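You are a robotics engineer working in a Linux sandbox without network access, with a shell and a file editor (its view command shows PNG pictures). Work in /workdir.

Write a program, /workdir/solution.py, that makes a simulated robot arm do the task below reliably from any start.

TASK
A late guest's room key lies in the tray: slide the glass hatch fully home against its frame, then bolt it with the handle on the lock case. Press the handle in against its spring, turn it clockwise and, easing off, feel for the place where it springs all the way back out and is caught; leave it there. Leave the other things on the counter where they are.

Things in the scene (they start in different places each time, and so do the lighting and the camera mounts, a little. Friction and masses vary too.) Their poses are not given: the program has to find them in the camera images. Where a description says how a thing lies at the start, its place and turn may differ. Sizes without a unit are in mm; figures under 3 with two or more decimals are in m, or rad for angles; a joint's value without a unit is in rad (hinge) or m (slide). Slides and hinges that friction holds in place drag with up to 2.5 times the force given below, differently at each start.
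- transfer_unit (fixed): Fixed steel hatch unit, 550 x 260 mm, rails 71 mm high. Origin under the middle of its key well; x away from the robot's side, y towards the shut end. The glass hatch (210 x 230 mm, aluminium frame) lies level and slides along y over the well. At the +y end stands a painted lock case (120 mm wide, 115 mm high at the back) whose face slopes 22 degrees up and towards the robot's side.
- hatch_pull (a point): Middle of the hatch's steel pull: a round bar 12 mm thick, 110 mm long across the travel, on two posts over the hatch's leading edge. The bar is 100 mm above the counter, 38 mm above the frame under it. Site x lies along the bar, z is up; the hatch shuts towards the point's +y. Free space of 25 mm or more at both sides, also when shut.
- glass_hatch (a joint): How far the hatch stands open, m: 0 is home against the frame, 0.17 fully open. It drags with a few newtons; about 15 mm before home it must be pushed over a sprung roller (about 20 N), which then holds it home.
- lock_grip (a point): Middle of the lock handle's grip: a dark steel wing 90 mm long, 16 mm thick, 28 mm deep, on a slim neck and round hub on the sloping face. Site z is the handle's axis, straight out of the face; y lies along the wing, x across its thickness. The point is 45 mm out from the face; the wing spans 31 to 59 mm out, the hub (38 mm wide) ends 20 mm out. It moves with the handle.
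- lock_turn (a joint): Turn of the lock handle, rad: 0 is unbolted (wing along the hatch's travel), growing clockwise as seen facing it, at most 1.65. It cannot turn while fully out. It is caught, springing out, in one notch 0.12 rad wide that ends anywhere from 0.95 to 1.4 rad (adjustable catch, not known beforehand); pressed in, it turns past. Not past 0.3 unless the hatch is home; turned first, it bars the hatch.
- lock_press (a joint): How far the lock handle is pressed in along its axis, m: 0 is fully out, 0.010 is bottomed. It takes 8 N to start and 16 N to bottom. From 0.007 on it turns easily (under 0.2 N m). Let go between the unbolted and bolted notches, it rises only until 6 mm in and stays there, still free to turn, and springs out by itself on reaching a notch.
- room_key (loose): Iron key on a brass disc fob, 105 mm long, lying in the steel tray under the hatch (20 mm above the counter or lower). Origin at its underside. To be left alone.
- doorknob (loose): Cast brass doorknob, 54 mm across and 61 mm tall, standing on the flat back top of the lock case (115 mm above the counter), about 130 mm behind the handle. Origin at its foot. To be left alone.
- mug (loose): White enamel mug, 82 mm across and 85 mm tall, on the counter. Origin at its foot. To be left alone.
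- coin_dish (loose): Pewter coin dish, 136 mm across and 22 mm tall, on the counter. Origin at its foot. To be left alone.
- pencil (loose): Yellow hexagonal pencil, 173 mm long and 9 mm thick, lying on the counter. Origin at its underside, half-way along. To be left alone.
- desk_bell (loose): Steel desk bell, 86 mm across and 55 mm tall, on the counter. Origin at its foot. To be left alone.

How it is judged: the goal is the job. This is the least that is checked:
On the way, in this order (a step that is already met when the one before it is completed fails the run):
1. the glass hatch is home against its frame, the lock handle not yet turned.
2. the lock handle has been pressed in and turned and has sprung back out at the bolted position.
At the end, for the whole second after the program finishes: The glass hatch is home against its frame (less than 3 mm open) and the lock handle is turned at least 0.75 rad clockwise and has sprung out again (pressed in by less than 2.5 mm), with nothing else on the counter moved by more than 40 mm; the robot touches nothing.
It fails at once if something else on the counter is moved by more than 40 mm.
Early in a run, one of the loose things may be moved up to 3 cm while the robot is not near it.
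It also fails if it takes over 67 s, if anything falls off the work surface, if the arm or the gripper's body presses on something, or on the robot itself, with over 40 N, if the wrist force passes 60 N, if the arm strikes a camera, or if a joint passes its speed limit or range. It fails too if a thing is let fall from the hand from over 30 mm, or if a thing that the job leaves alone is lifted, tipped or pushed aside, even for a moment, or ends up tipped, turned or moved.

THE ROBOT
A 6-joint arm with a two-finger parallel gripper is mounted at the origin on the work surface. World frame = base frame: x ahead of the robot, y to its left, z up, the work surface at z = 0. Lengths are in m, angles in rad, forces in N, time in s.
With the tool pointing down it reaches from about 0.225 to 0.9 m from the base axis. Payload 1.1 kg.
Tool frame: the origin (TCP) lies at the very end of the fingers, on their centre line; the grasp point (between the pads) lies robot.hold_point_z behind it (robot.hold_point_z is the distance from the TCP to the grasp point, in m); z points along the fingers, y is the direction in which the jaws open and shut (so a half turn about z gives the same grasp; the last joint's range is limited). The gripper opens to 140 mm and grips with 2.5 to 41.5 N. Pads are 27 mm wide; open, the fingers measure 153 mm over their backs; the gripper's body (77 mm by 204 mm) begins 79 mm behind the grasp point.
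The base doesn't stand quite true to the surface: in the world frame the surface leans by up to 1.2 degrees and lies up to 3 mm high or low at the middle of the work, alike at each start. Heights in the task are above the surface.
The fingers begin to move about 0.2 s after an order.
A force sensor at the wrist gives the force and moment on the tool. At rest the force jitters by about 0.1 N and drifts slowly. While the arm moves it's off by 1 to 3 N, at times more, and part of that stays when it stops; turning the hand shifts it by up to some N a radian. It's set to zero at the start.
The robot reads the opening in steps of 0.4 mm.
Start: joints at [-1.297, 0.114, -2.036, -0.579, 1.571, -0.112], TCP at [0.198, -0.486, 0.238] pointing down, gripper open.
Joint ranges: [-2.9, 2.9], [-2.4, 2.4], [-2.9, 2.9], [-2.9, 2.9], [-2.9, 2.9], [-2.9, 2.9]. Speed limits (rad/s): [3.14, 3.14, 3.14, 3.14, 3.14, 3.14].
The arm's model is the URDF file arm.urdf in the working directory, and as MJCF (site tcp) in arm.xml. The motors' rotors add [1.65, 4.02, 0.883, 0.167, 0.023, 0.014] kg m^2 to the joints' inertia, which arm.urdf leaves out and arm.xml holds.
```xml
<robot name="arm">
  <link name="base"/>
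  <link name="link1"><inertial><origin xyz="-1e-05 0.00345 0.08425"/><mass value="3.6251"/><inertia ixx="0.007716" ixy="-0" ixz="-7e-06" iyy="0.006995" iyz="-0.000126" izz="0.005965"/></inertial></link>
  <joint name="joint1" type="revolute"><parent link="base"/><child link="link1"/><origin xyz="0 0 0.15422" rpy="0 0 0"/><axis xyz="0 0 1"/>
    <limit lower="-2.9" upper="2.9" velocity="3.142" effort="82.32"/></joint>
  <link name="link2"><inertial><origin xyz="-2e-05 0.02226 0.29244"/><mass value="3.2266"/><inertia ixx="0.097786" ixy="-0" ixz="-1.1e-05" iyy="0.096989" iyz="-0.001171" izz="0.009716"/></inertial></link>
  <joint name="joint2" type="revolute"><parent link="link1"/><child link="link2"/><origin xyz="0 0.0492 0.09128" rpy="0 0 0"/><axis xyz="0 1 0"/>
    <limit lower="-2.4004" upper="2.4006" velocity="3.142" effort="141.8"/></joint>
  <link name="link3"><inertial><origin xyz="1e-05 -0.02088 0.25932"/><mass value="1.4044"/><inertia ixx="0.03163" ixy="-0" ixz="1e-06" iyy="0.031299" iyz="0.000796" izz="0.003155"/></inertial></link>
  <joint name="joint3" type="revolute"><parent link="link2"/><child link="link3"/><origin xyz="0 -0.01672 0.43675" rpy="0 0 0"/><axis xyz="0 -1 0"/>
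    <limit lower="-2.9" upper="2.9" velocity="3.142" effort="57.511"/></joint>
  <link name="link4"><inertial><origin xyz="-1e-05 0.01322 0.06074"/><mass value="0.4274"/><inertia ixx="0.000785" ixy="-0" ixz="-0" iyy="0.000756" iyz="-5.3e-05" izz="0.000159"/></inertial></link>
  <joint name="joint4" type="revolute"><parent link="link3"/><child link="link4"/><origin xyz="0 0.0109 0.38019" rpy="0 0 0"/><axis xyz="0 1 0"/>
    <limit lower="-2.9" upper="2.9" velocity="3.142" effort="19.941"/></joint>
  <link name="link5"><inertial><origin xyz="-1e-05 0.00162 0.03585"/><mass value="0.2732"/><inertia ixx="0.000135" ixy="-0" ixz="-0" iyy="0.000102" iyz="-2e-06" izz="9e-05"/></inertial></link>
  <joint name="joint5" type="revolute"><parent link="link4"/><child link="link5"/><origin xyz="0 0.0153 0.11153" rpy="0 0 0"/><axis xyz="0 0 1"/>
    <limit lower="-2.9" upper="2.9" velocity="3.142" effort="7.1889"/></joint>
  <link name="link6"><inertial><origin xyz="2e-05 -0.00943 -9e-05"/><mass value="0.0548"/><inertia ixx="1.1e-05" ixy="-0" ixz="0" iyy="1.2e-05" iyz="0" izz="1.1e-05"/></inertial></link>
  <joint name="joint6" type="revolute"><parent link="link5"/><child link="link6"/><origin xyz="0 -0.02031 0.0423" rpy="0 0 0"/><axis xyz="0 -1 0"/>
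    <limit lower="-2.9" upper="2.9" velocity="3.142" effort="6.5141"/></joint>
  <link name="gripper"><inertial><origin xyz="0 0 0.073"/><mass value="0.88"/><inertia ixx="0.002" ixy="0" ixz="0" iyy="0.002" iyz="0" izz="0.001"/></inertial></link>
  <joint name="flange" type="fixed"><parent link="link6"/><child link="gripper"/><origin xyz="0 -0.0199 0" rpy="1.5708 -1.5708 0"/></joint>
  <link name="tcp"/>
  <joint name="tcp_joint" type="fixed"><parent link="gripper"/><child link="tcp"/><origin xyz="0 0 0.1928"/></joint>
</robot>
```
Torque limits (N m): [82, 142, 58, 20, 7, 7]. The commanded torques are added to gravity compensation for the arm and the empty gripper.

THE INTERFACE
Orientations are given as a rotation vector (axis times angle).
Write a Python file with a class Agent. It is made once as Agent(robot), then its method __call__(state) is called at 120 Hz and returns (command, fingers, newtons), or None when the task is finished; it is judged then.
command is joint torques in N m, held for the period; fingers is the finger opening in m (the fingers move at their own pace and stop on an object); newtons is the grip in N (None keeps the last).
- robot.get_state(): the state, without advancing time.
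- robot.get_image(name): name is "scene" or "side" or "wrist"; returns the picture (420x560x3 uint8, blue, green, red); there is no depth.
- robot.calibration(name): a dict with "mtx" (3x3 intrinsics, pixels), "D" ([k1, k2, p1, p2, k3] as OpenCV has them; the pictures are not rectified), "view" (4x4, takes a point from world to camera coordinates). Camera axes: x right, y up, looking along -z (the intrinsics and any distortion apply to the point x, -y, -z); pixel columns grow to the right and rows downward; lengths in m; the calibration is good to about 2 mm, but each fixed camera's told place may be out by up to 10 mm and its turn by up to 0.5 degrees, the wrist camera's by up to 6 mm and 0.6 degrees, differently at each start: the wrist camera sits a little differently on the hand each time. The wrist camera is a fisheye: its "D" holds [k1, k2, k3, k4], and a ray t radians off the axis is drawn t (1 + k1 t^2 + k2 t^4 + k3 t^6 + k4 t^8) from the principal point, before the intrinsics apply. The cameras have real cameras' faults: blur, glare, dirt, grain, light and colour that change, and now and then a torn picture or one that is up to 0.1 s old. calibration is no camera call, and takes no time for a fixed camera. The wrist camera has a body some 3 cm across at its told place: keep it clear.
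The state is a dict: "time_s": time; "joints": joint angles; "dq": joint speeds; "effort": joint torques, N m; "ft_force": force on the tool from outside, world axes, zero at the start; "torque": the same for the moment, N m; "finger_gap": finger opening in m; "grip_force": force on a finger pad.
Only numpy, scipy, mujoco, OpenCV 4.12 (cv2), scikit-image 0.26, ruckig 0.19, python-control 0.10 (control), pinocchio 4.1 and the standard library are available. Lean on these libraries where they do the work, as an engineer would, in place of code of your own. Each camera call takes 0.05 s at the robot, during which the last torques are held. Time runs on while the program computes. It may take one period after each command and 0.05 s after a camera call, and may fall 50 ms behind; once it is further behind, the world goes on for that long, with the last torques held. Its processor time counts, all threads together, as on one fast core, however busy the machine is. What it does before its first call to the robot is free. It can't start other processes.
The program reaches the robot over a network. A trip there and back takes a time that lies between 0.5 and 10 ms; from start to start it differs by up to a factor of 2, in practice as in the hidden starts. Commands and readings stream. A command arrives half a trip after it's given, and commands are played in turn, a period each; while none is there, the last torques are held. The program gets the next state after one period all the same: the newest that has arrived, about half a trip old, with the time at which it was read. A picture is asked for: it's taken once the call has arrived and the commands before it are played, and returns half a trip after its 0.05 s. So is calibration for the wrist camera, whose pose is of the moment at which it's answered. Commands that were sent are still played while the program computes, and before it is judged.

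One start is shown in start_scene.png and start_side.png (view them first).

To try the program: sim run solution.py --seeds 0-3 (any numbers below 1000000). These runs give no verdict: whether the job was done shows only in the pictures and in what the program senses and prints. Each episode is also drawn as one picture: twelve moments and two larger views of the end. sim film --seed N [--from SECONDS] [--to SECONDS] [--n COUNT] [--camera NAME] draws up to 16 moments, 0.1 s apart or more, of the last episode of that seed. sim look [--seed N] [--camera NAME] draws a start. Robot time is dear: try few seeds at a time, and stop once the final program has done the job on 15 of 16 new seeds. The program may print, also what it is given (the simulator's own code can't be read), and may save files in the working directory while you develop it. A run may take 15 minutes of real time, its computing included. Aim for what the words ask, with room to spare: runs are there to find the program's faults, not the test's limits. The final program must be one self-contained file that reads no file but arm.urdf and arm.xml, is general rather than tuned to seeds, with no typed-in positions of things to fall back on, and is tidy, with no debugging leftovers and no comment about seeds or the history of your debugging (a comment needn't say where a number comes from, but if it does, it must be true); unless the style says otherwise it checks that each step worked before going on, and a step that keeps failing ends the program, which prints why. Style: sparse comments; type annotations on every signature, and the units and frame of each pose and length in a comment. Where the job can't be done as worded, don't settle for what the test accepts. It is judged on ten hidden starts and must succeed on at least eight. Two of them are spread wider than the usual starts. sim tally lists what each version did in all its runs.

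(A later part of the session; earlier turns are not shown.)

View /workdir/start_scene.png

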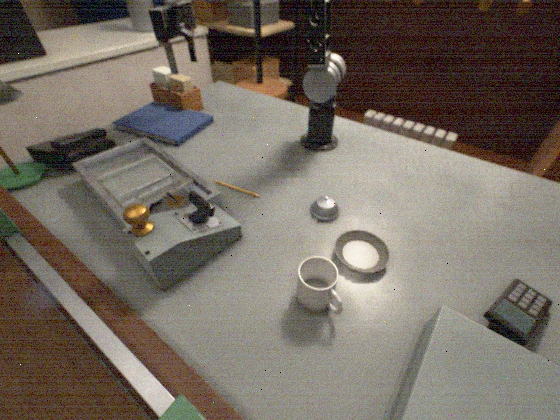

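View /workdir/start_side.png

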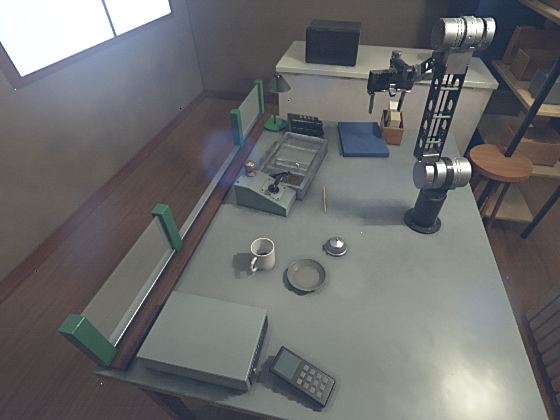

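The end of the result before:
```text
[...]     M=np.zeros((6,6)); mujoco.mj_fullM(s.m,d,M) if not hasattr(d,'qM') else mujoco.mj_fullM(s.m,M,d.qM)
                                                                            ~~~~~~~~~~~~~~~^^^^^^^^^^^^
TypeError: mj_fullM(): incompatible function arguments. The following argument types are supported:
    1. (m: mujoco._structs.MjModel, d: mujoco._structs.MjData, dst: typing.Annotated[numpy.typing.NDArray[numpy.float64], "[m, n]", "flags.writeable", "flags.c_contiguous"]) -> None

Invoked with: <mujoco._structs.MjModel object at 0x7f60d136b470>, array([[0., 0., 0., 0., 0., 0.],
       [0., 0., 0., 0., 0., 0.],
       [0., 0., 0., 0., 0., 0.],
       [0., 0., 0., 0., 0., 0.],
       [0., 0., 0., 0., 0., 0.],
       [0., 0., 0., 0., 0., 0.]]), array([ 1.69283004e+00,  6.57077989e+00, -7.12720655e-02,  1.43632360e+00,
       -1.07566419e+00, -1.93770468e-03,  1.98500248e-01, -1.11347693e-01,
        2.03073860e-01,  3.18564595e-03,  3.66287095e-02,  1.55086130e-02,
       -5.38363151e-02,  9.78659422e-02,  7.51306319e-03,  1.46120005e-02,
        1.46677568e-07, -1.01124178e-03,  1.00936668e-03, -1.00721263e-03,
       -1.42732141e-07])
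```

```bash
cd /workdir; sed -i 's/mujoco.mj_fullM(s.m,d,M) if.*/mujoco.mj_fullM(s.m,d,M)/' gather.py; sim run gather.py --seeds 1; cat > sheet.py <<'E'
import pickle,cv2,numpy as np,sys
V,L=pickle.load(open(sys.argv[1],'rb'))
a=[v['im'] for v in V if v['name']=='wrist']+[v['im'] for v in V[:2]]
while len(a)%3:a.append(a[0]*0)
cv2.imwrite('v.png',np.vstack([np.hstack(a[i:i+3]) for i in range(0,len(a),3)]))
E
python sheet.py data/g0.pkl
```

View /workdir/v.png

```text
seed 1: ran (22.87 s)
  peaks (forces smoothed over 0.04 s; joint_speed as a share of its limit): {'wrist_N': 1.97, 'joint_speed': 0.43}
seed 1 drawn, picture: /workdir/pics/film_2_1.png
1 run
```

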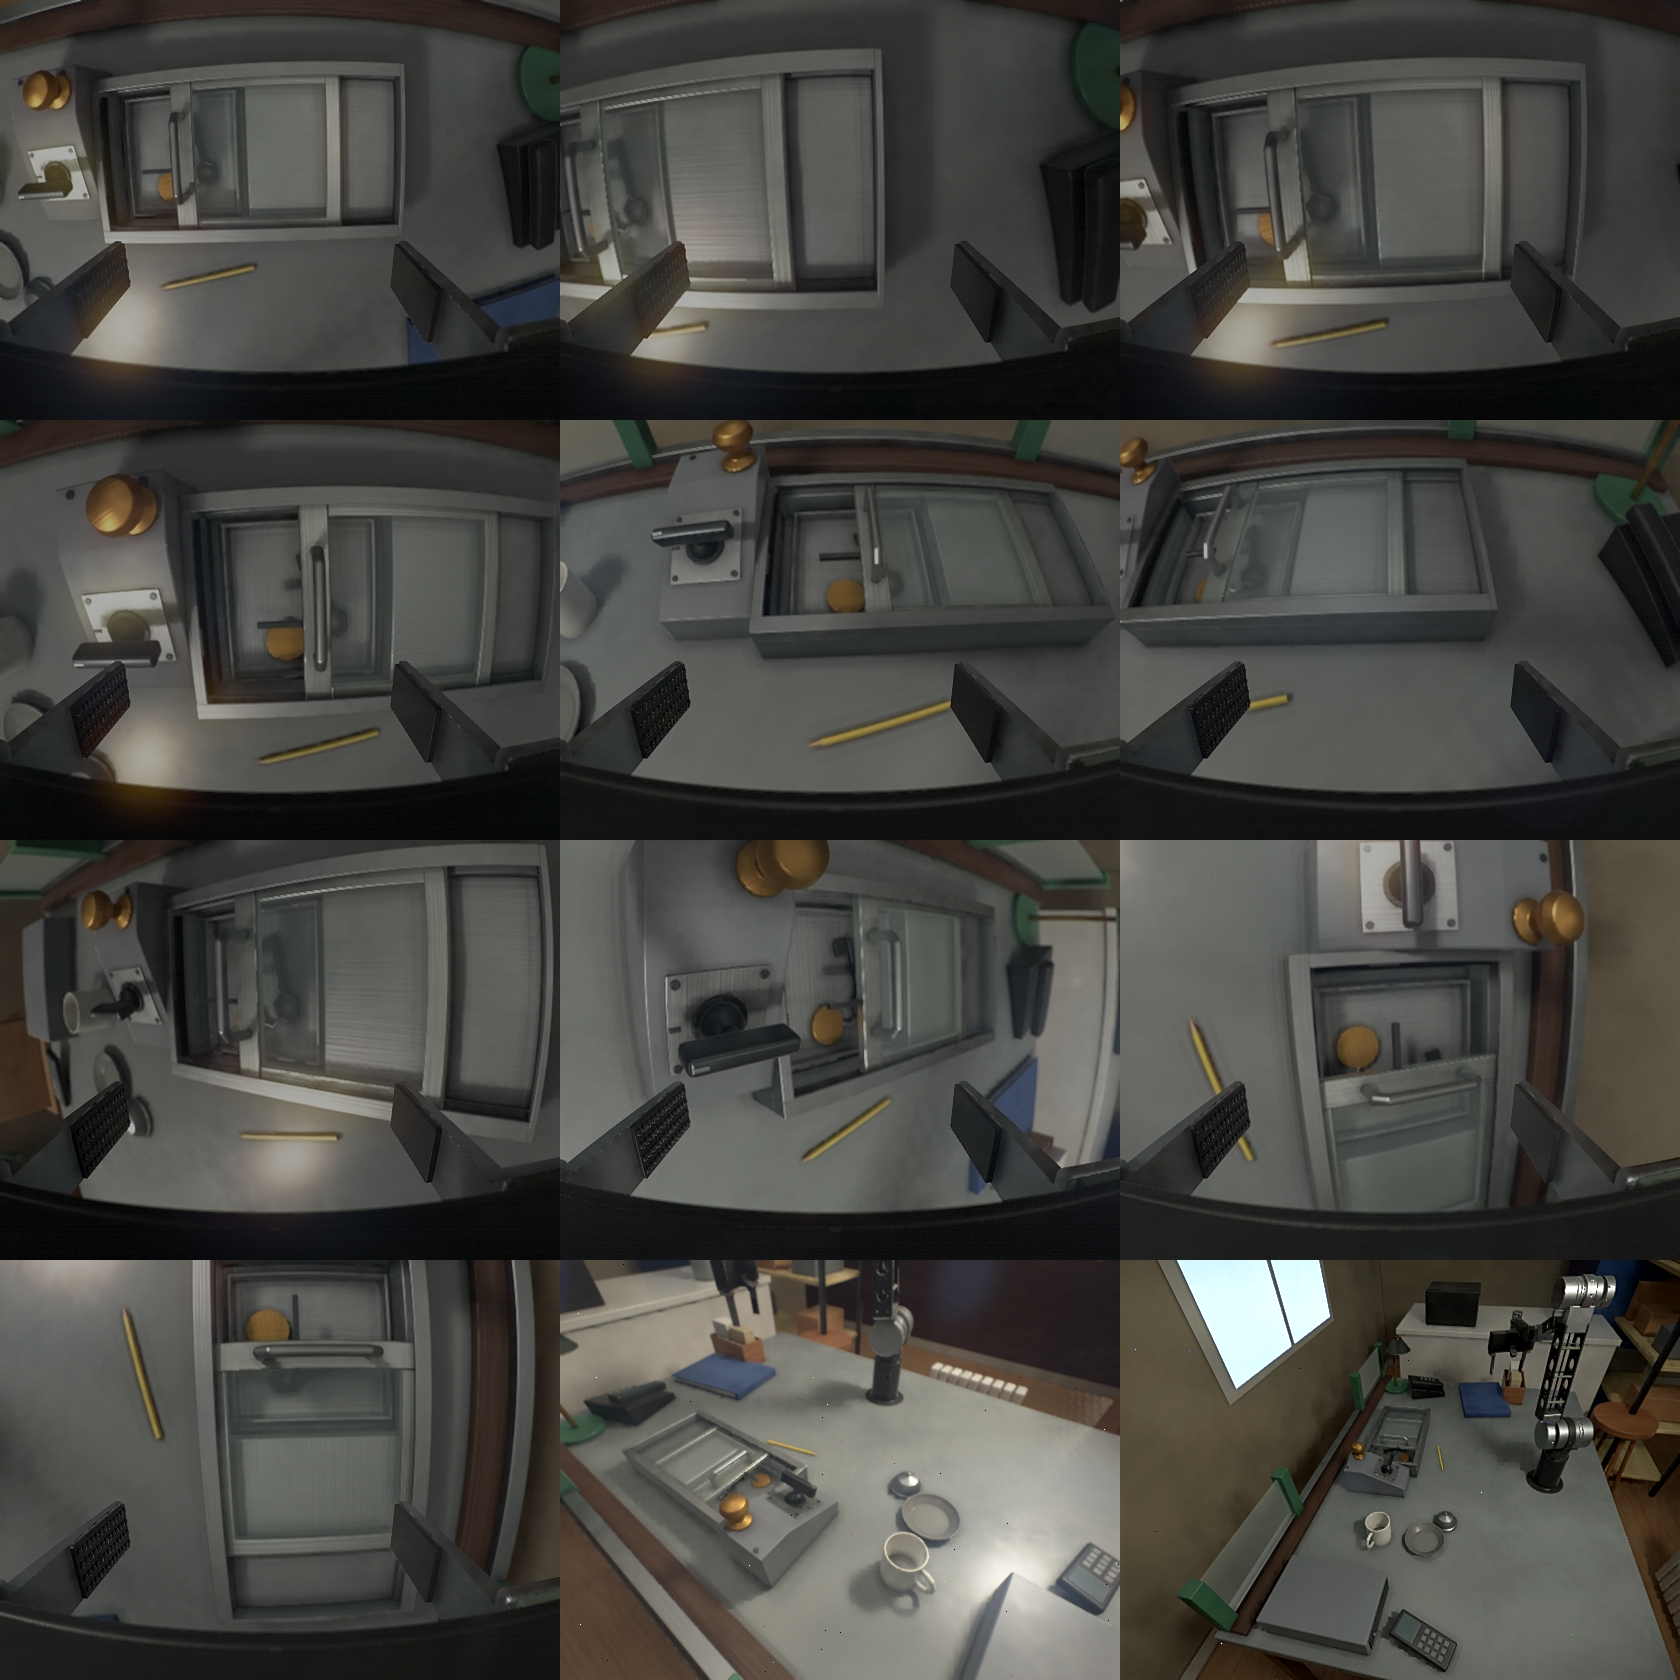

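```bash
cd /workdir; cat > big.py <<'E'
import pickle,cv2,numpy as np,sys
V,L=pickle.load(open('data/g0.pkl','rb'))
W=[v for v in V if v['name']=='wrist']
for i,v in enumerate(W):
    im=cv2.resize(np.clip(v['im'].astype(float)*1.5,0,255).astype(np.uint8),None,fx=3,fy=3,interpolation=cv2.INTER_CUBIC)
    cv2.imwrite(f'data/w{i}.png',im[:1080])
np.set_printoptions(precision=3,suppress=True,linewidth=150)
t=L[:,0];q,v,a,j,dq,tau,eff=[L[:,1+6*i:7+6*i] for i in range(7)]
import mujoco
m=mujoco.MjModel.from_xml_path('arm.xml');d=mujoco.MjData(m)
R=[];G=[]
for k in range(len(t)):
    d.qpos[:]=j[k];d.qvel[:]=0;mujoco.mj_forward(m,d);g=d.qfrc_bias.copy();G.append(g)
    d.qvel[:]=v[k];d.qacc[:]=a[k];mujoco.mj_inverse(m,d);R.append(tau[k]-(d.qfrc_inverse-g))
R=np.array(R);G=np.array(G)
for i in range(6):
    k=abs(dq[:,i])>.03
    A=np.c_[np.sign(dq[k,i]),dq[k,i],np.ones(k.sum()),G[k,i],np.sign(dq[k,i])*abs(G[k,i])]
    x=np.linalg.lstsq(A,R[k,i],rcond=None)[0];print(i,x,np.std(A@x-R[k,i]),'maxerr',abs(q-j)[:,i].max())
print(np.unique(np.round(np.diff(t),4),return_counts=True))
for w in W: print(w['q2']-w['q'])
try:
    import matplotlib;matplotlib.use('Agg');import matplotlib.pyplot as P
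    f,A=P.subplots(6,3,figsize=(18,14))
    for i in range(6):A[i,0].plot(dq[:,i],R[:,i],'.',ms=2);A[i,1].plot(t,(q-j)[:,i]);A[i,2].plot(t,L[:,43+i])
    P.savefig('v.png')
except Exception as e: print(e)
E
python big.py
```

View /workdir/data/w0.png

View /workdir/data/w3.png

View /workdir/data/w4.png

View /workdir/data/w7.png

View /workdir/data/w8.png

View /workdir/data/w6.png

View /workdir/v.png

```text
0 [1.526 1.052 0.014 0.    0.   ] 0.11675543220411858 maxerr 0.0022532729113129285
1 [1.833 0.631 0.058 0.002 0.02 ] 0.19942586782075034 maxerr 0.0016701443565500934
2 [0.945 0.693 0.    0.001 0.007] 0.07700382163810196 maxerr 0.003879890661230956
3 [ 0.381  0.209 -0.025 -0.013  0.043] 0.037114662117950545 maxerr 0.010453941948636275
4 [ 0.119  0.237 -0.    -0.013 -0.006] 0.005666178980451217 maxerr 0.009539884321451586
5 [   0.128    0.193    0.     129.006 -149.088] 0.00738081047743697 maxerr 0.030052475175749868
(array([0.008, 0.008, 0.058, 0.058, 0.067, 0.067, 0.108]), array([1658,  832,    6,    1,    1,    2,    1]))
[ 0. -0.  0.  0.  0.  0.]
[-0.  0. -0. -0.  0.  0.]
[-0. -0.  0.  0. -0. -0.]
[-0. -0. -0. -0.  0. -0.]
[ 0.  0.  0. -0.  0. -0.]
[-0.  0. -0.  0. -0.  0.]
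[-0. -0.  0. -0.  0.  0.]
[-0. -0.  0. -0.  0. -0.]
[ 0.  0.  0.  0.  0. -0.]
[ 0. -0. -0.  0.  0. -0.]
```

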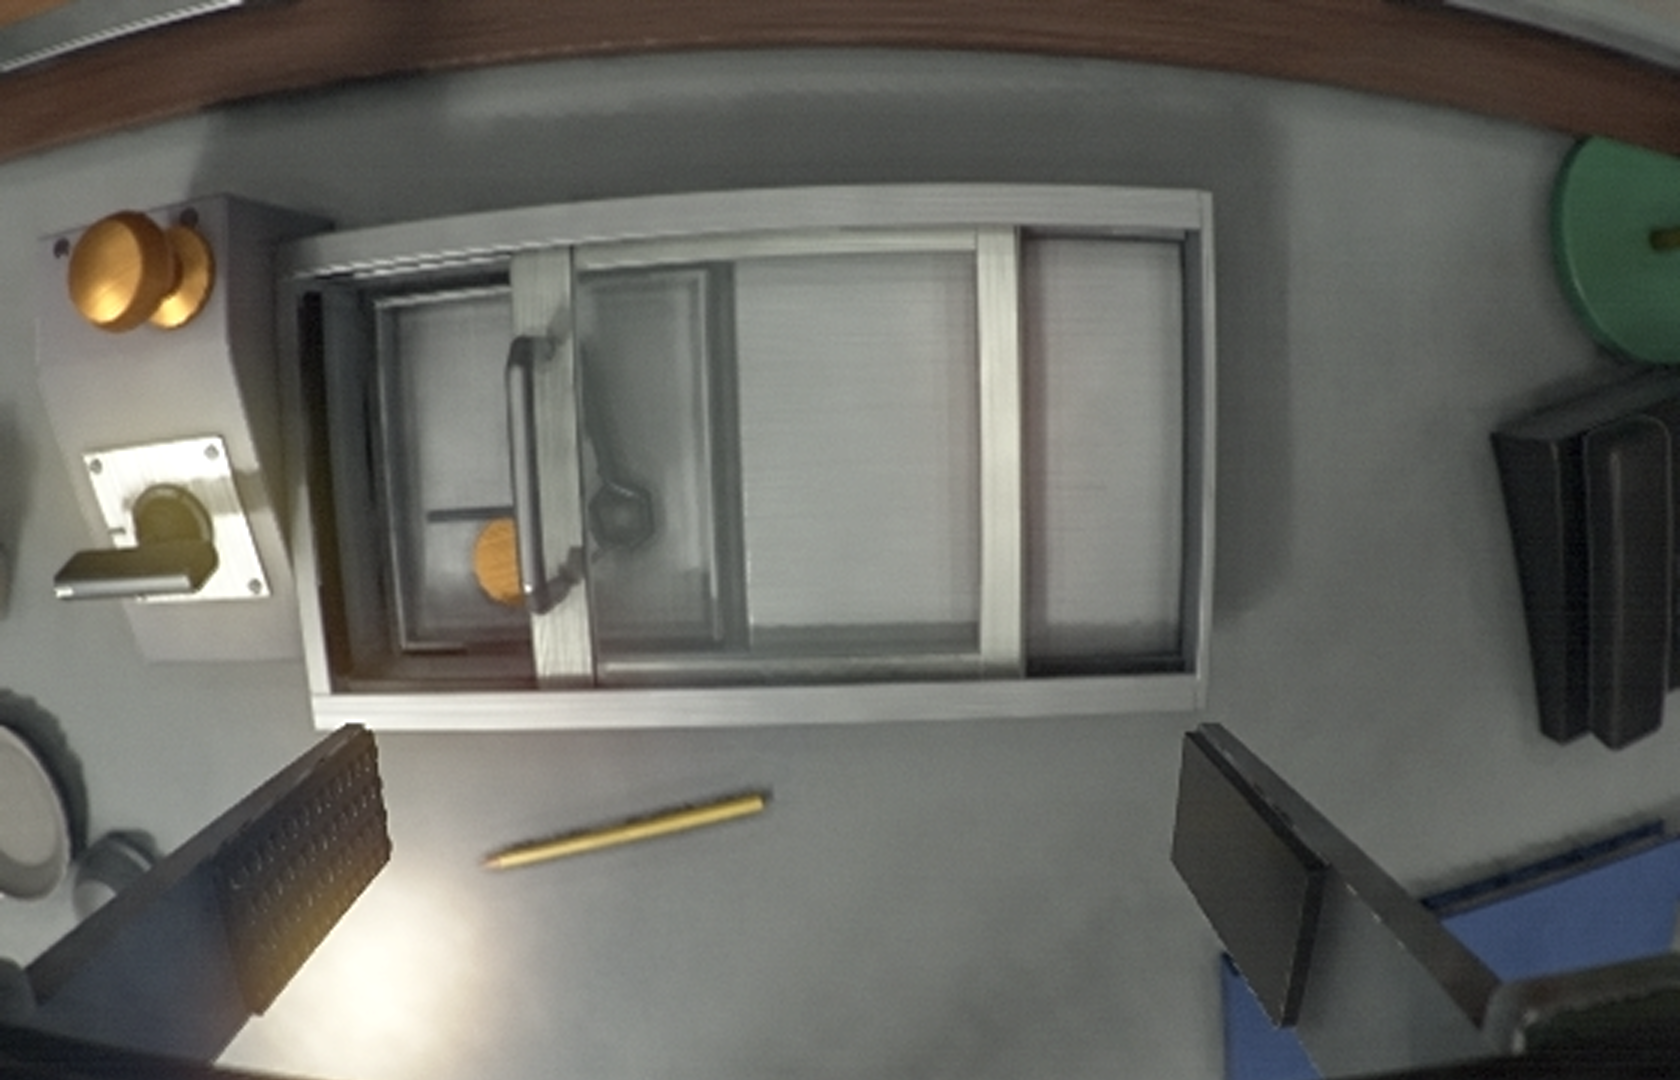

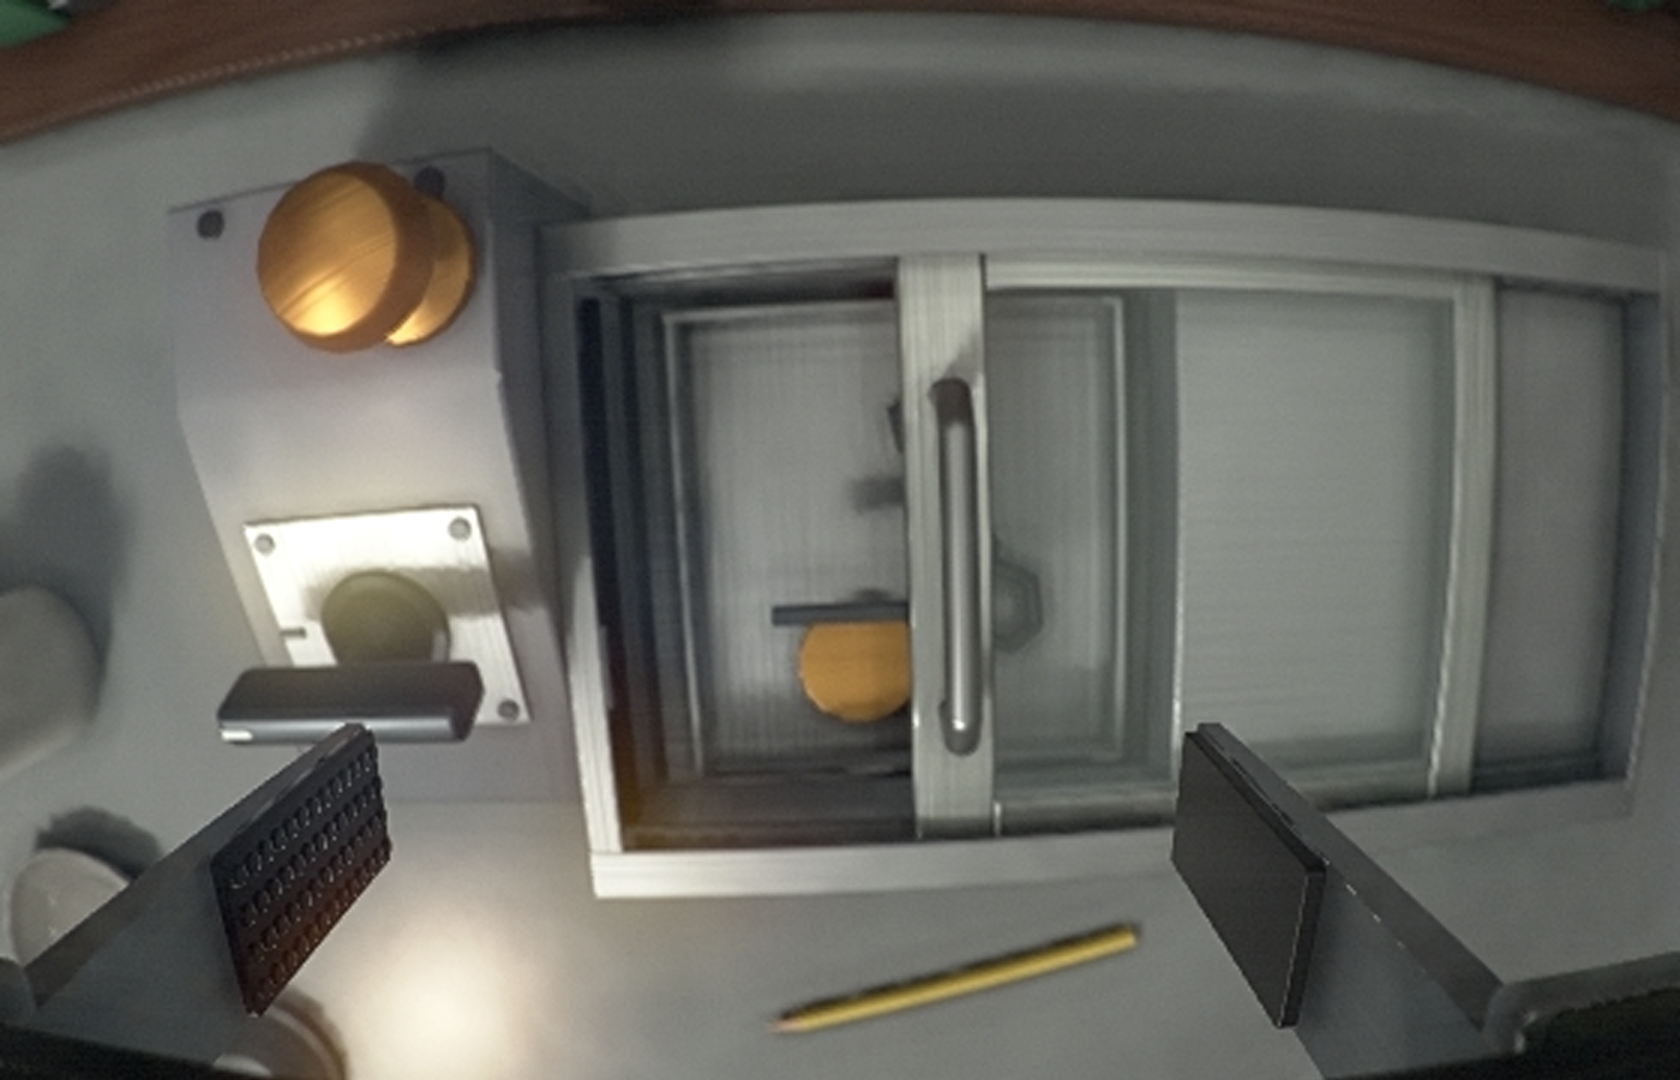

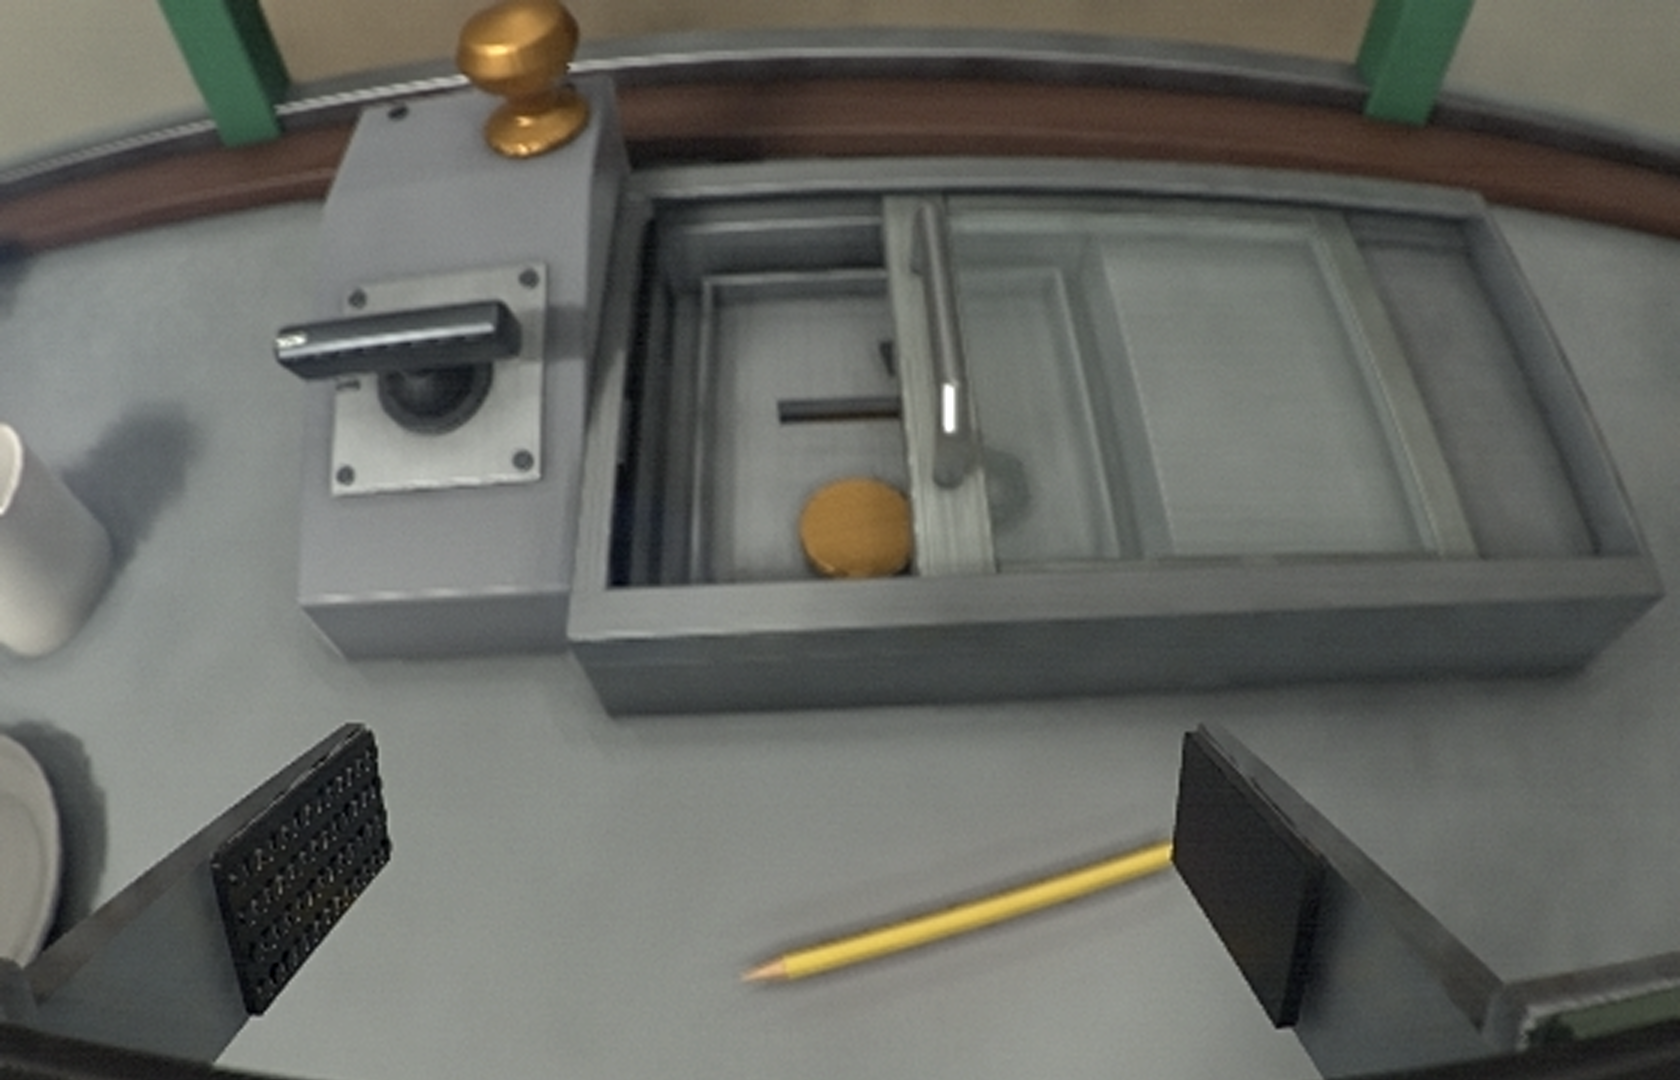

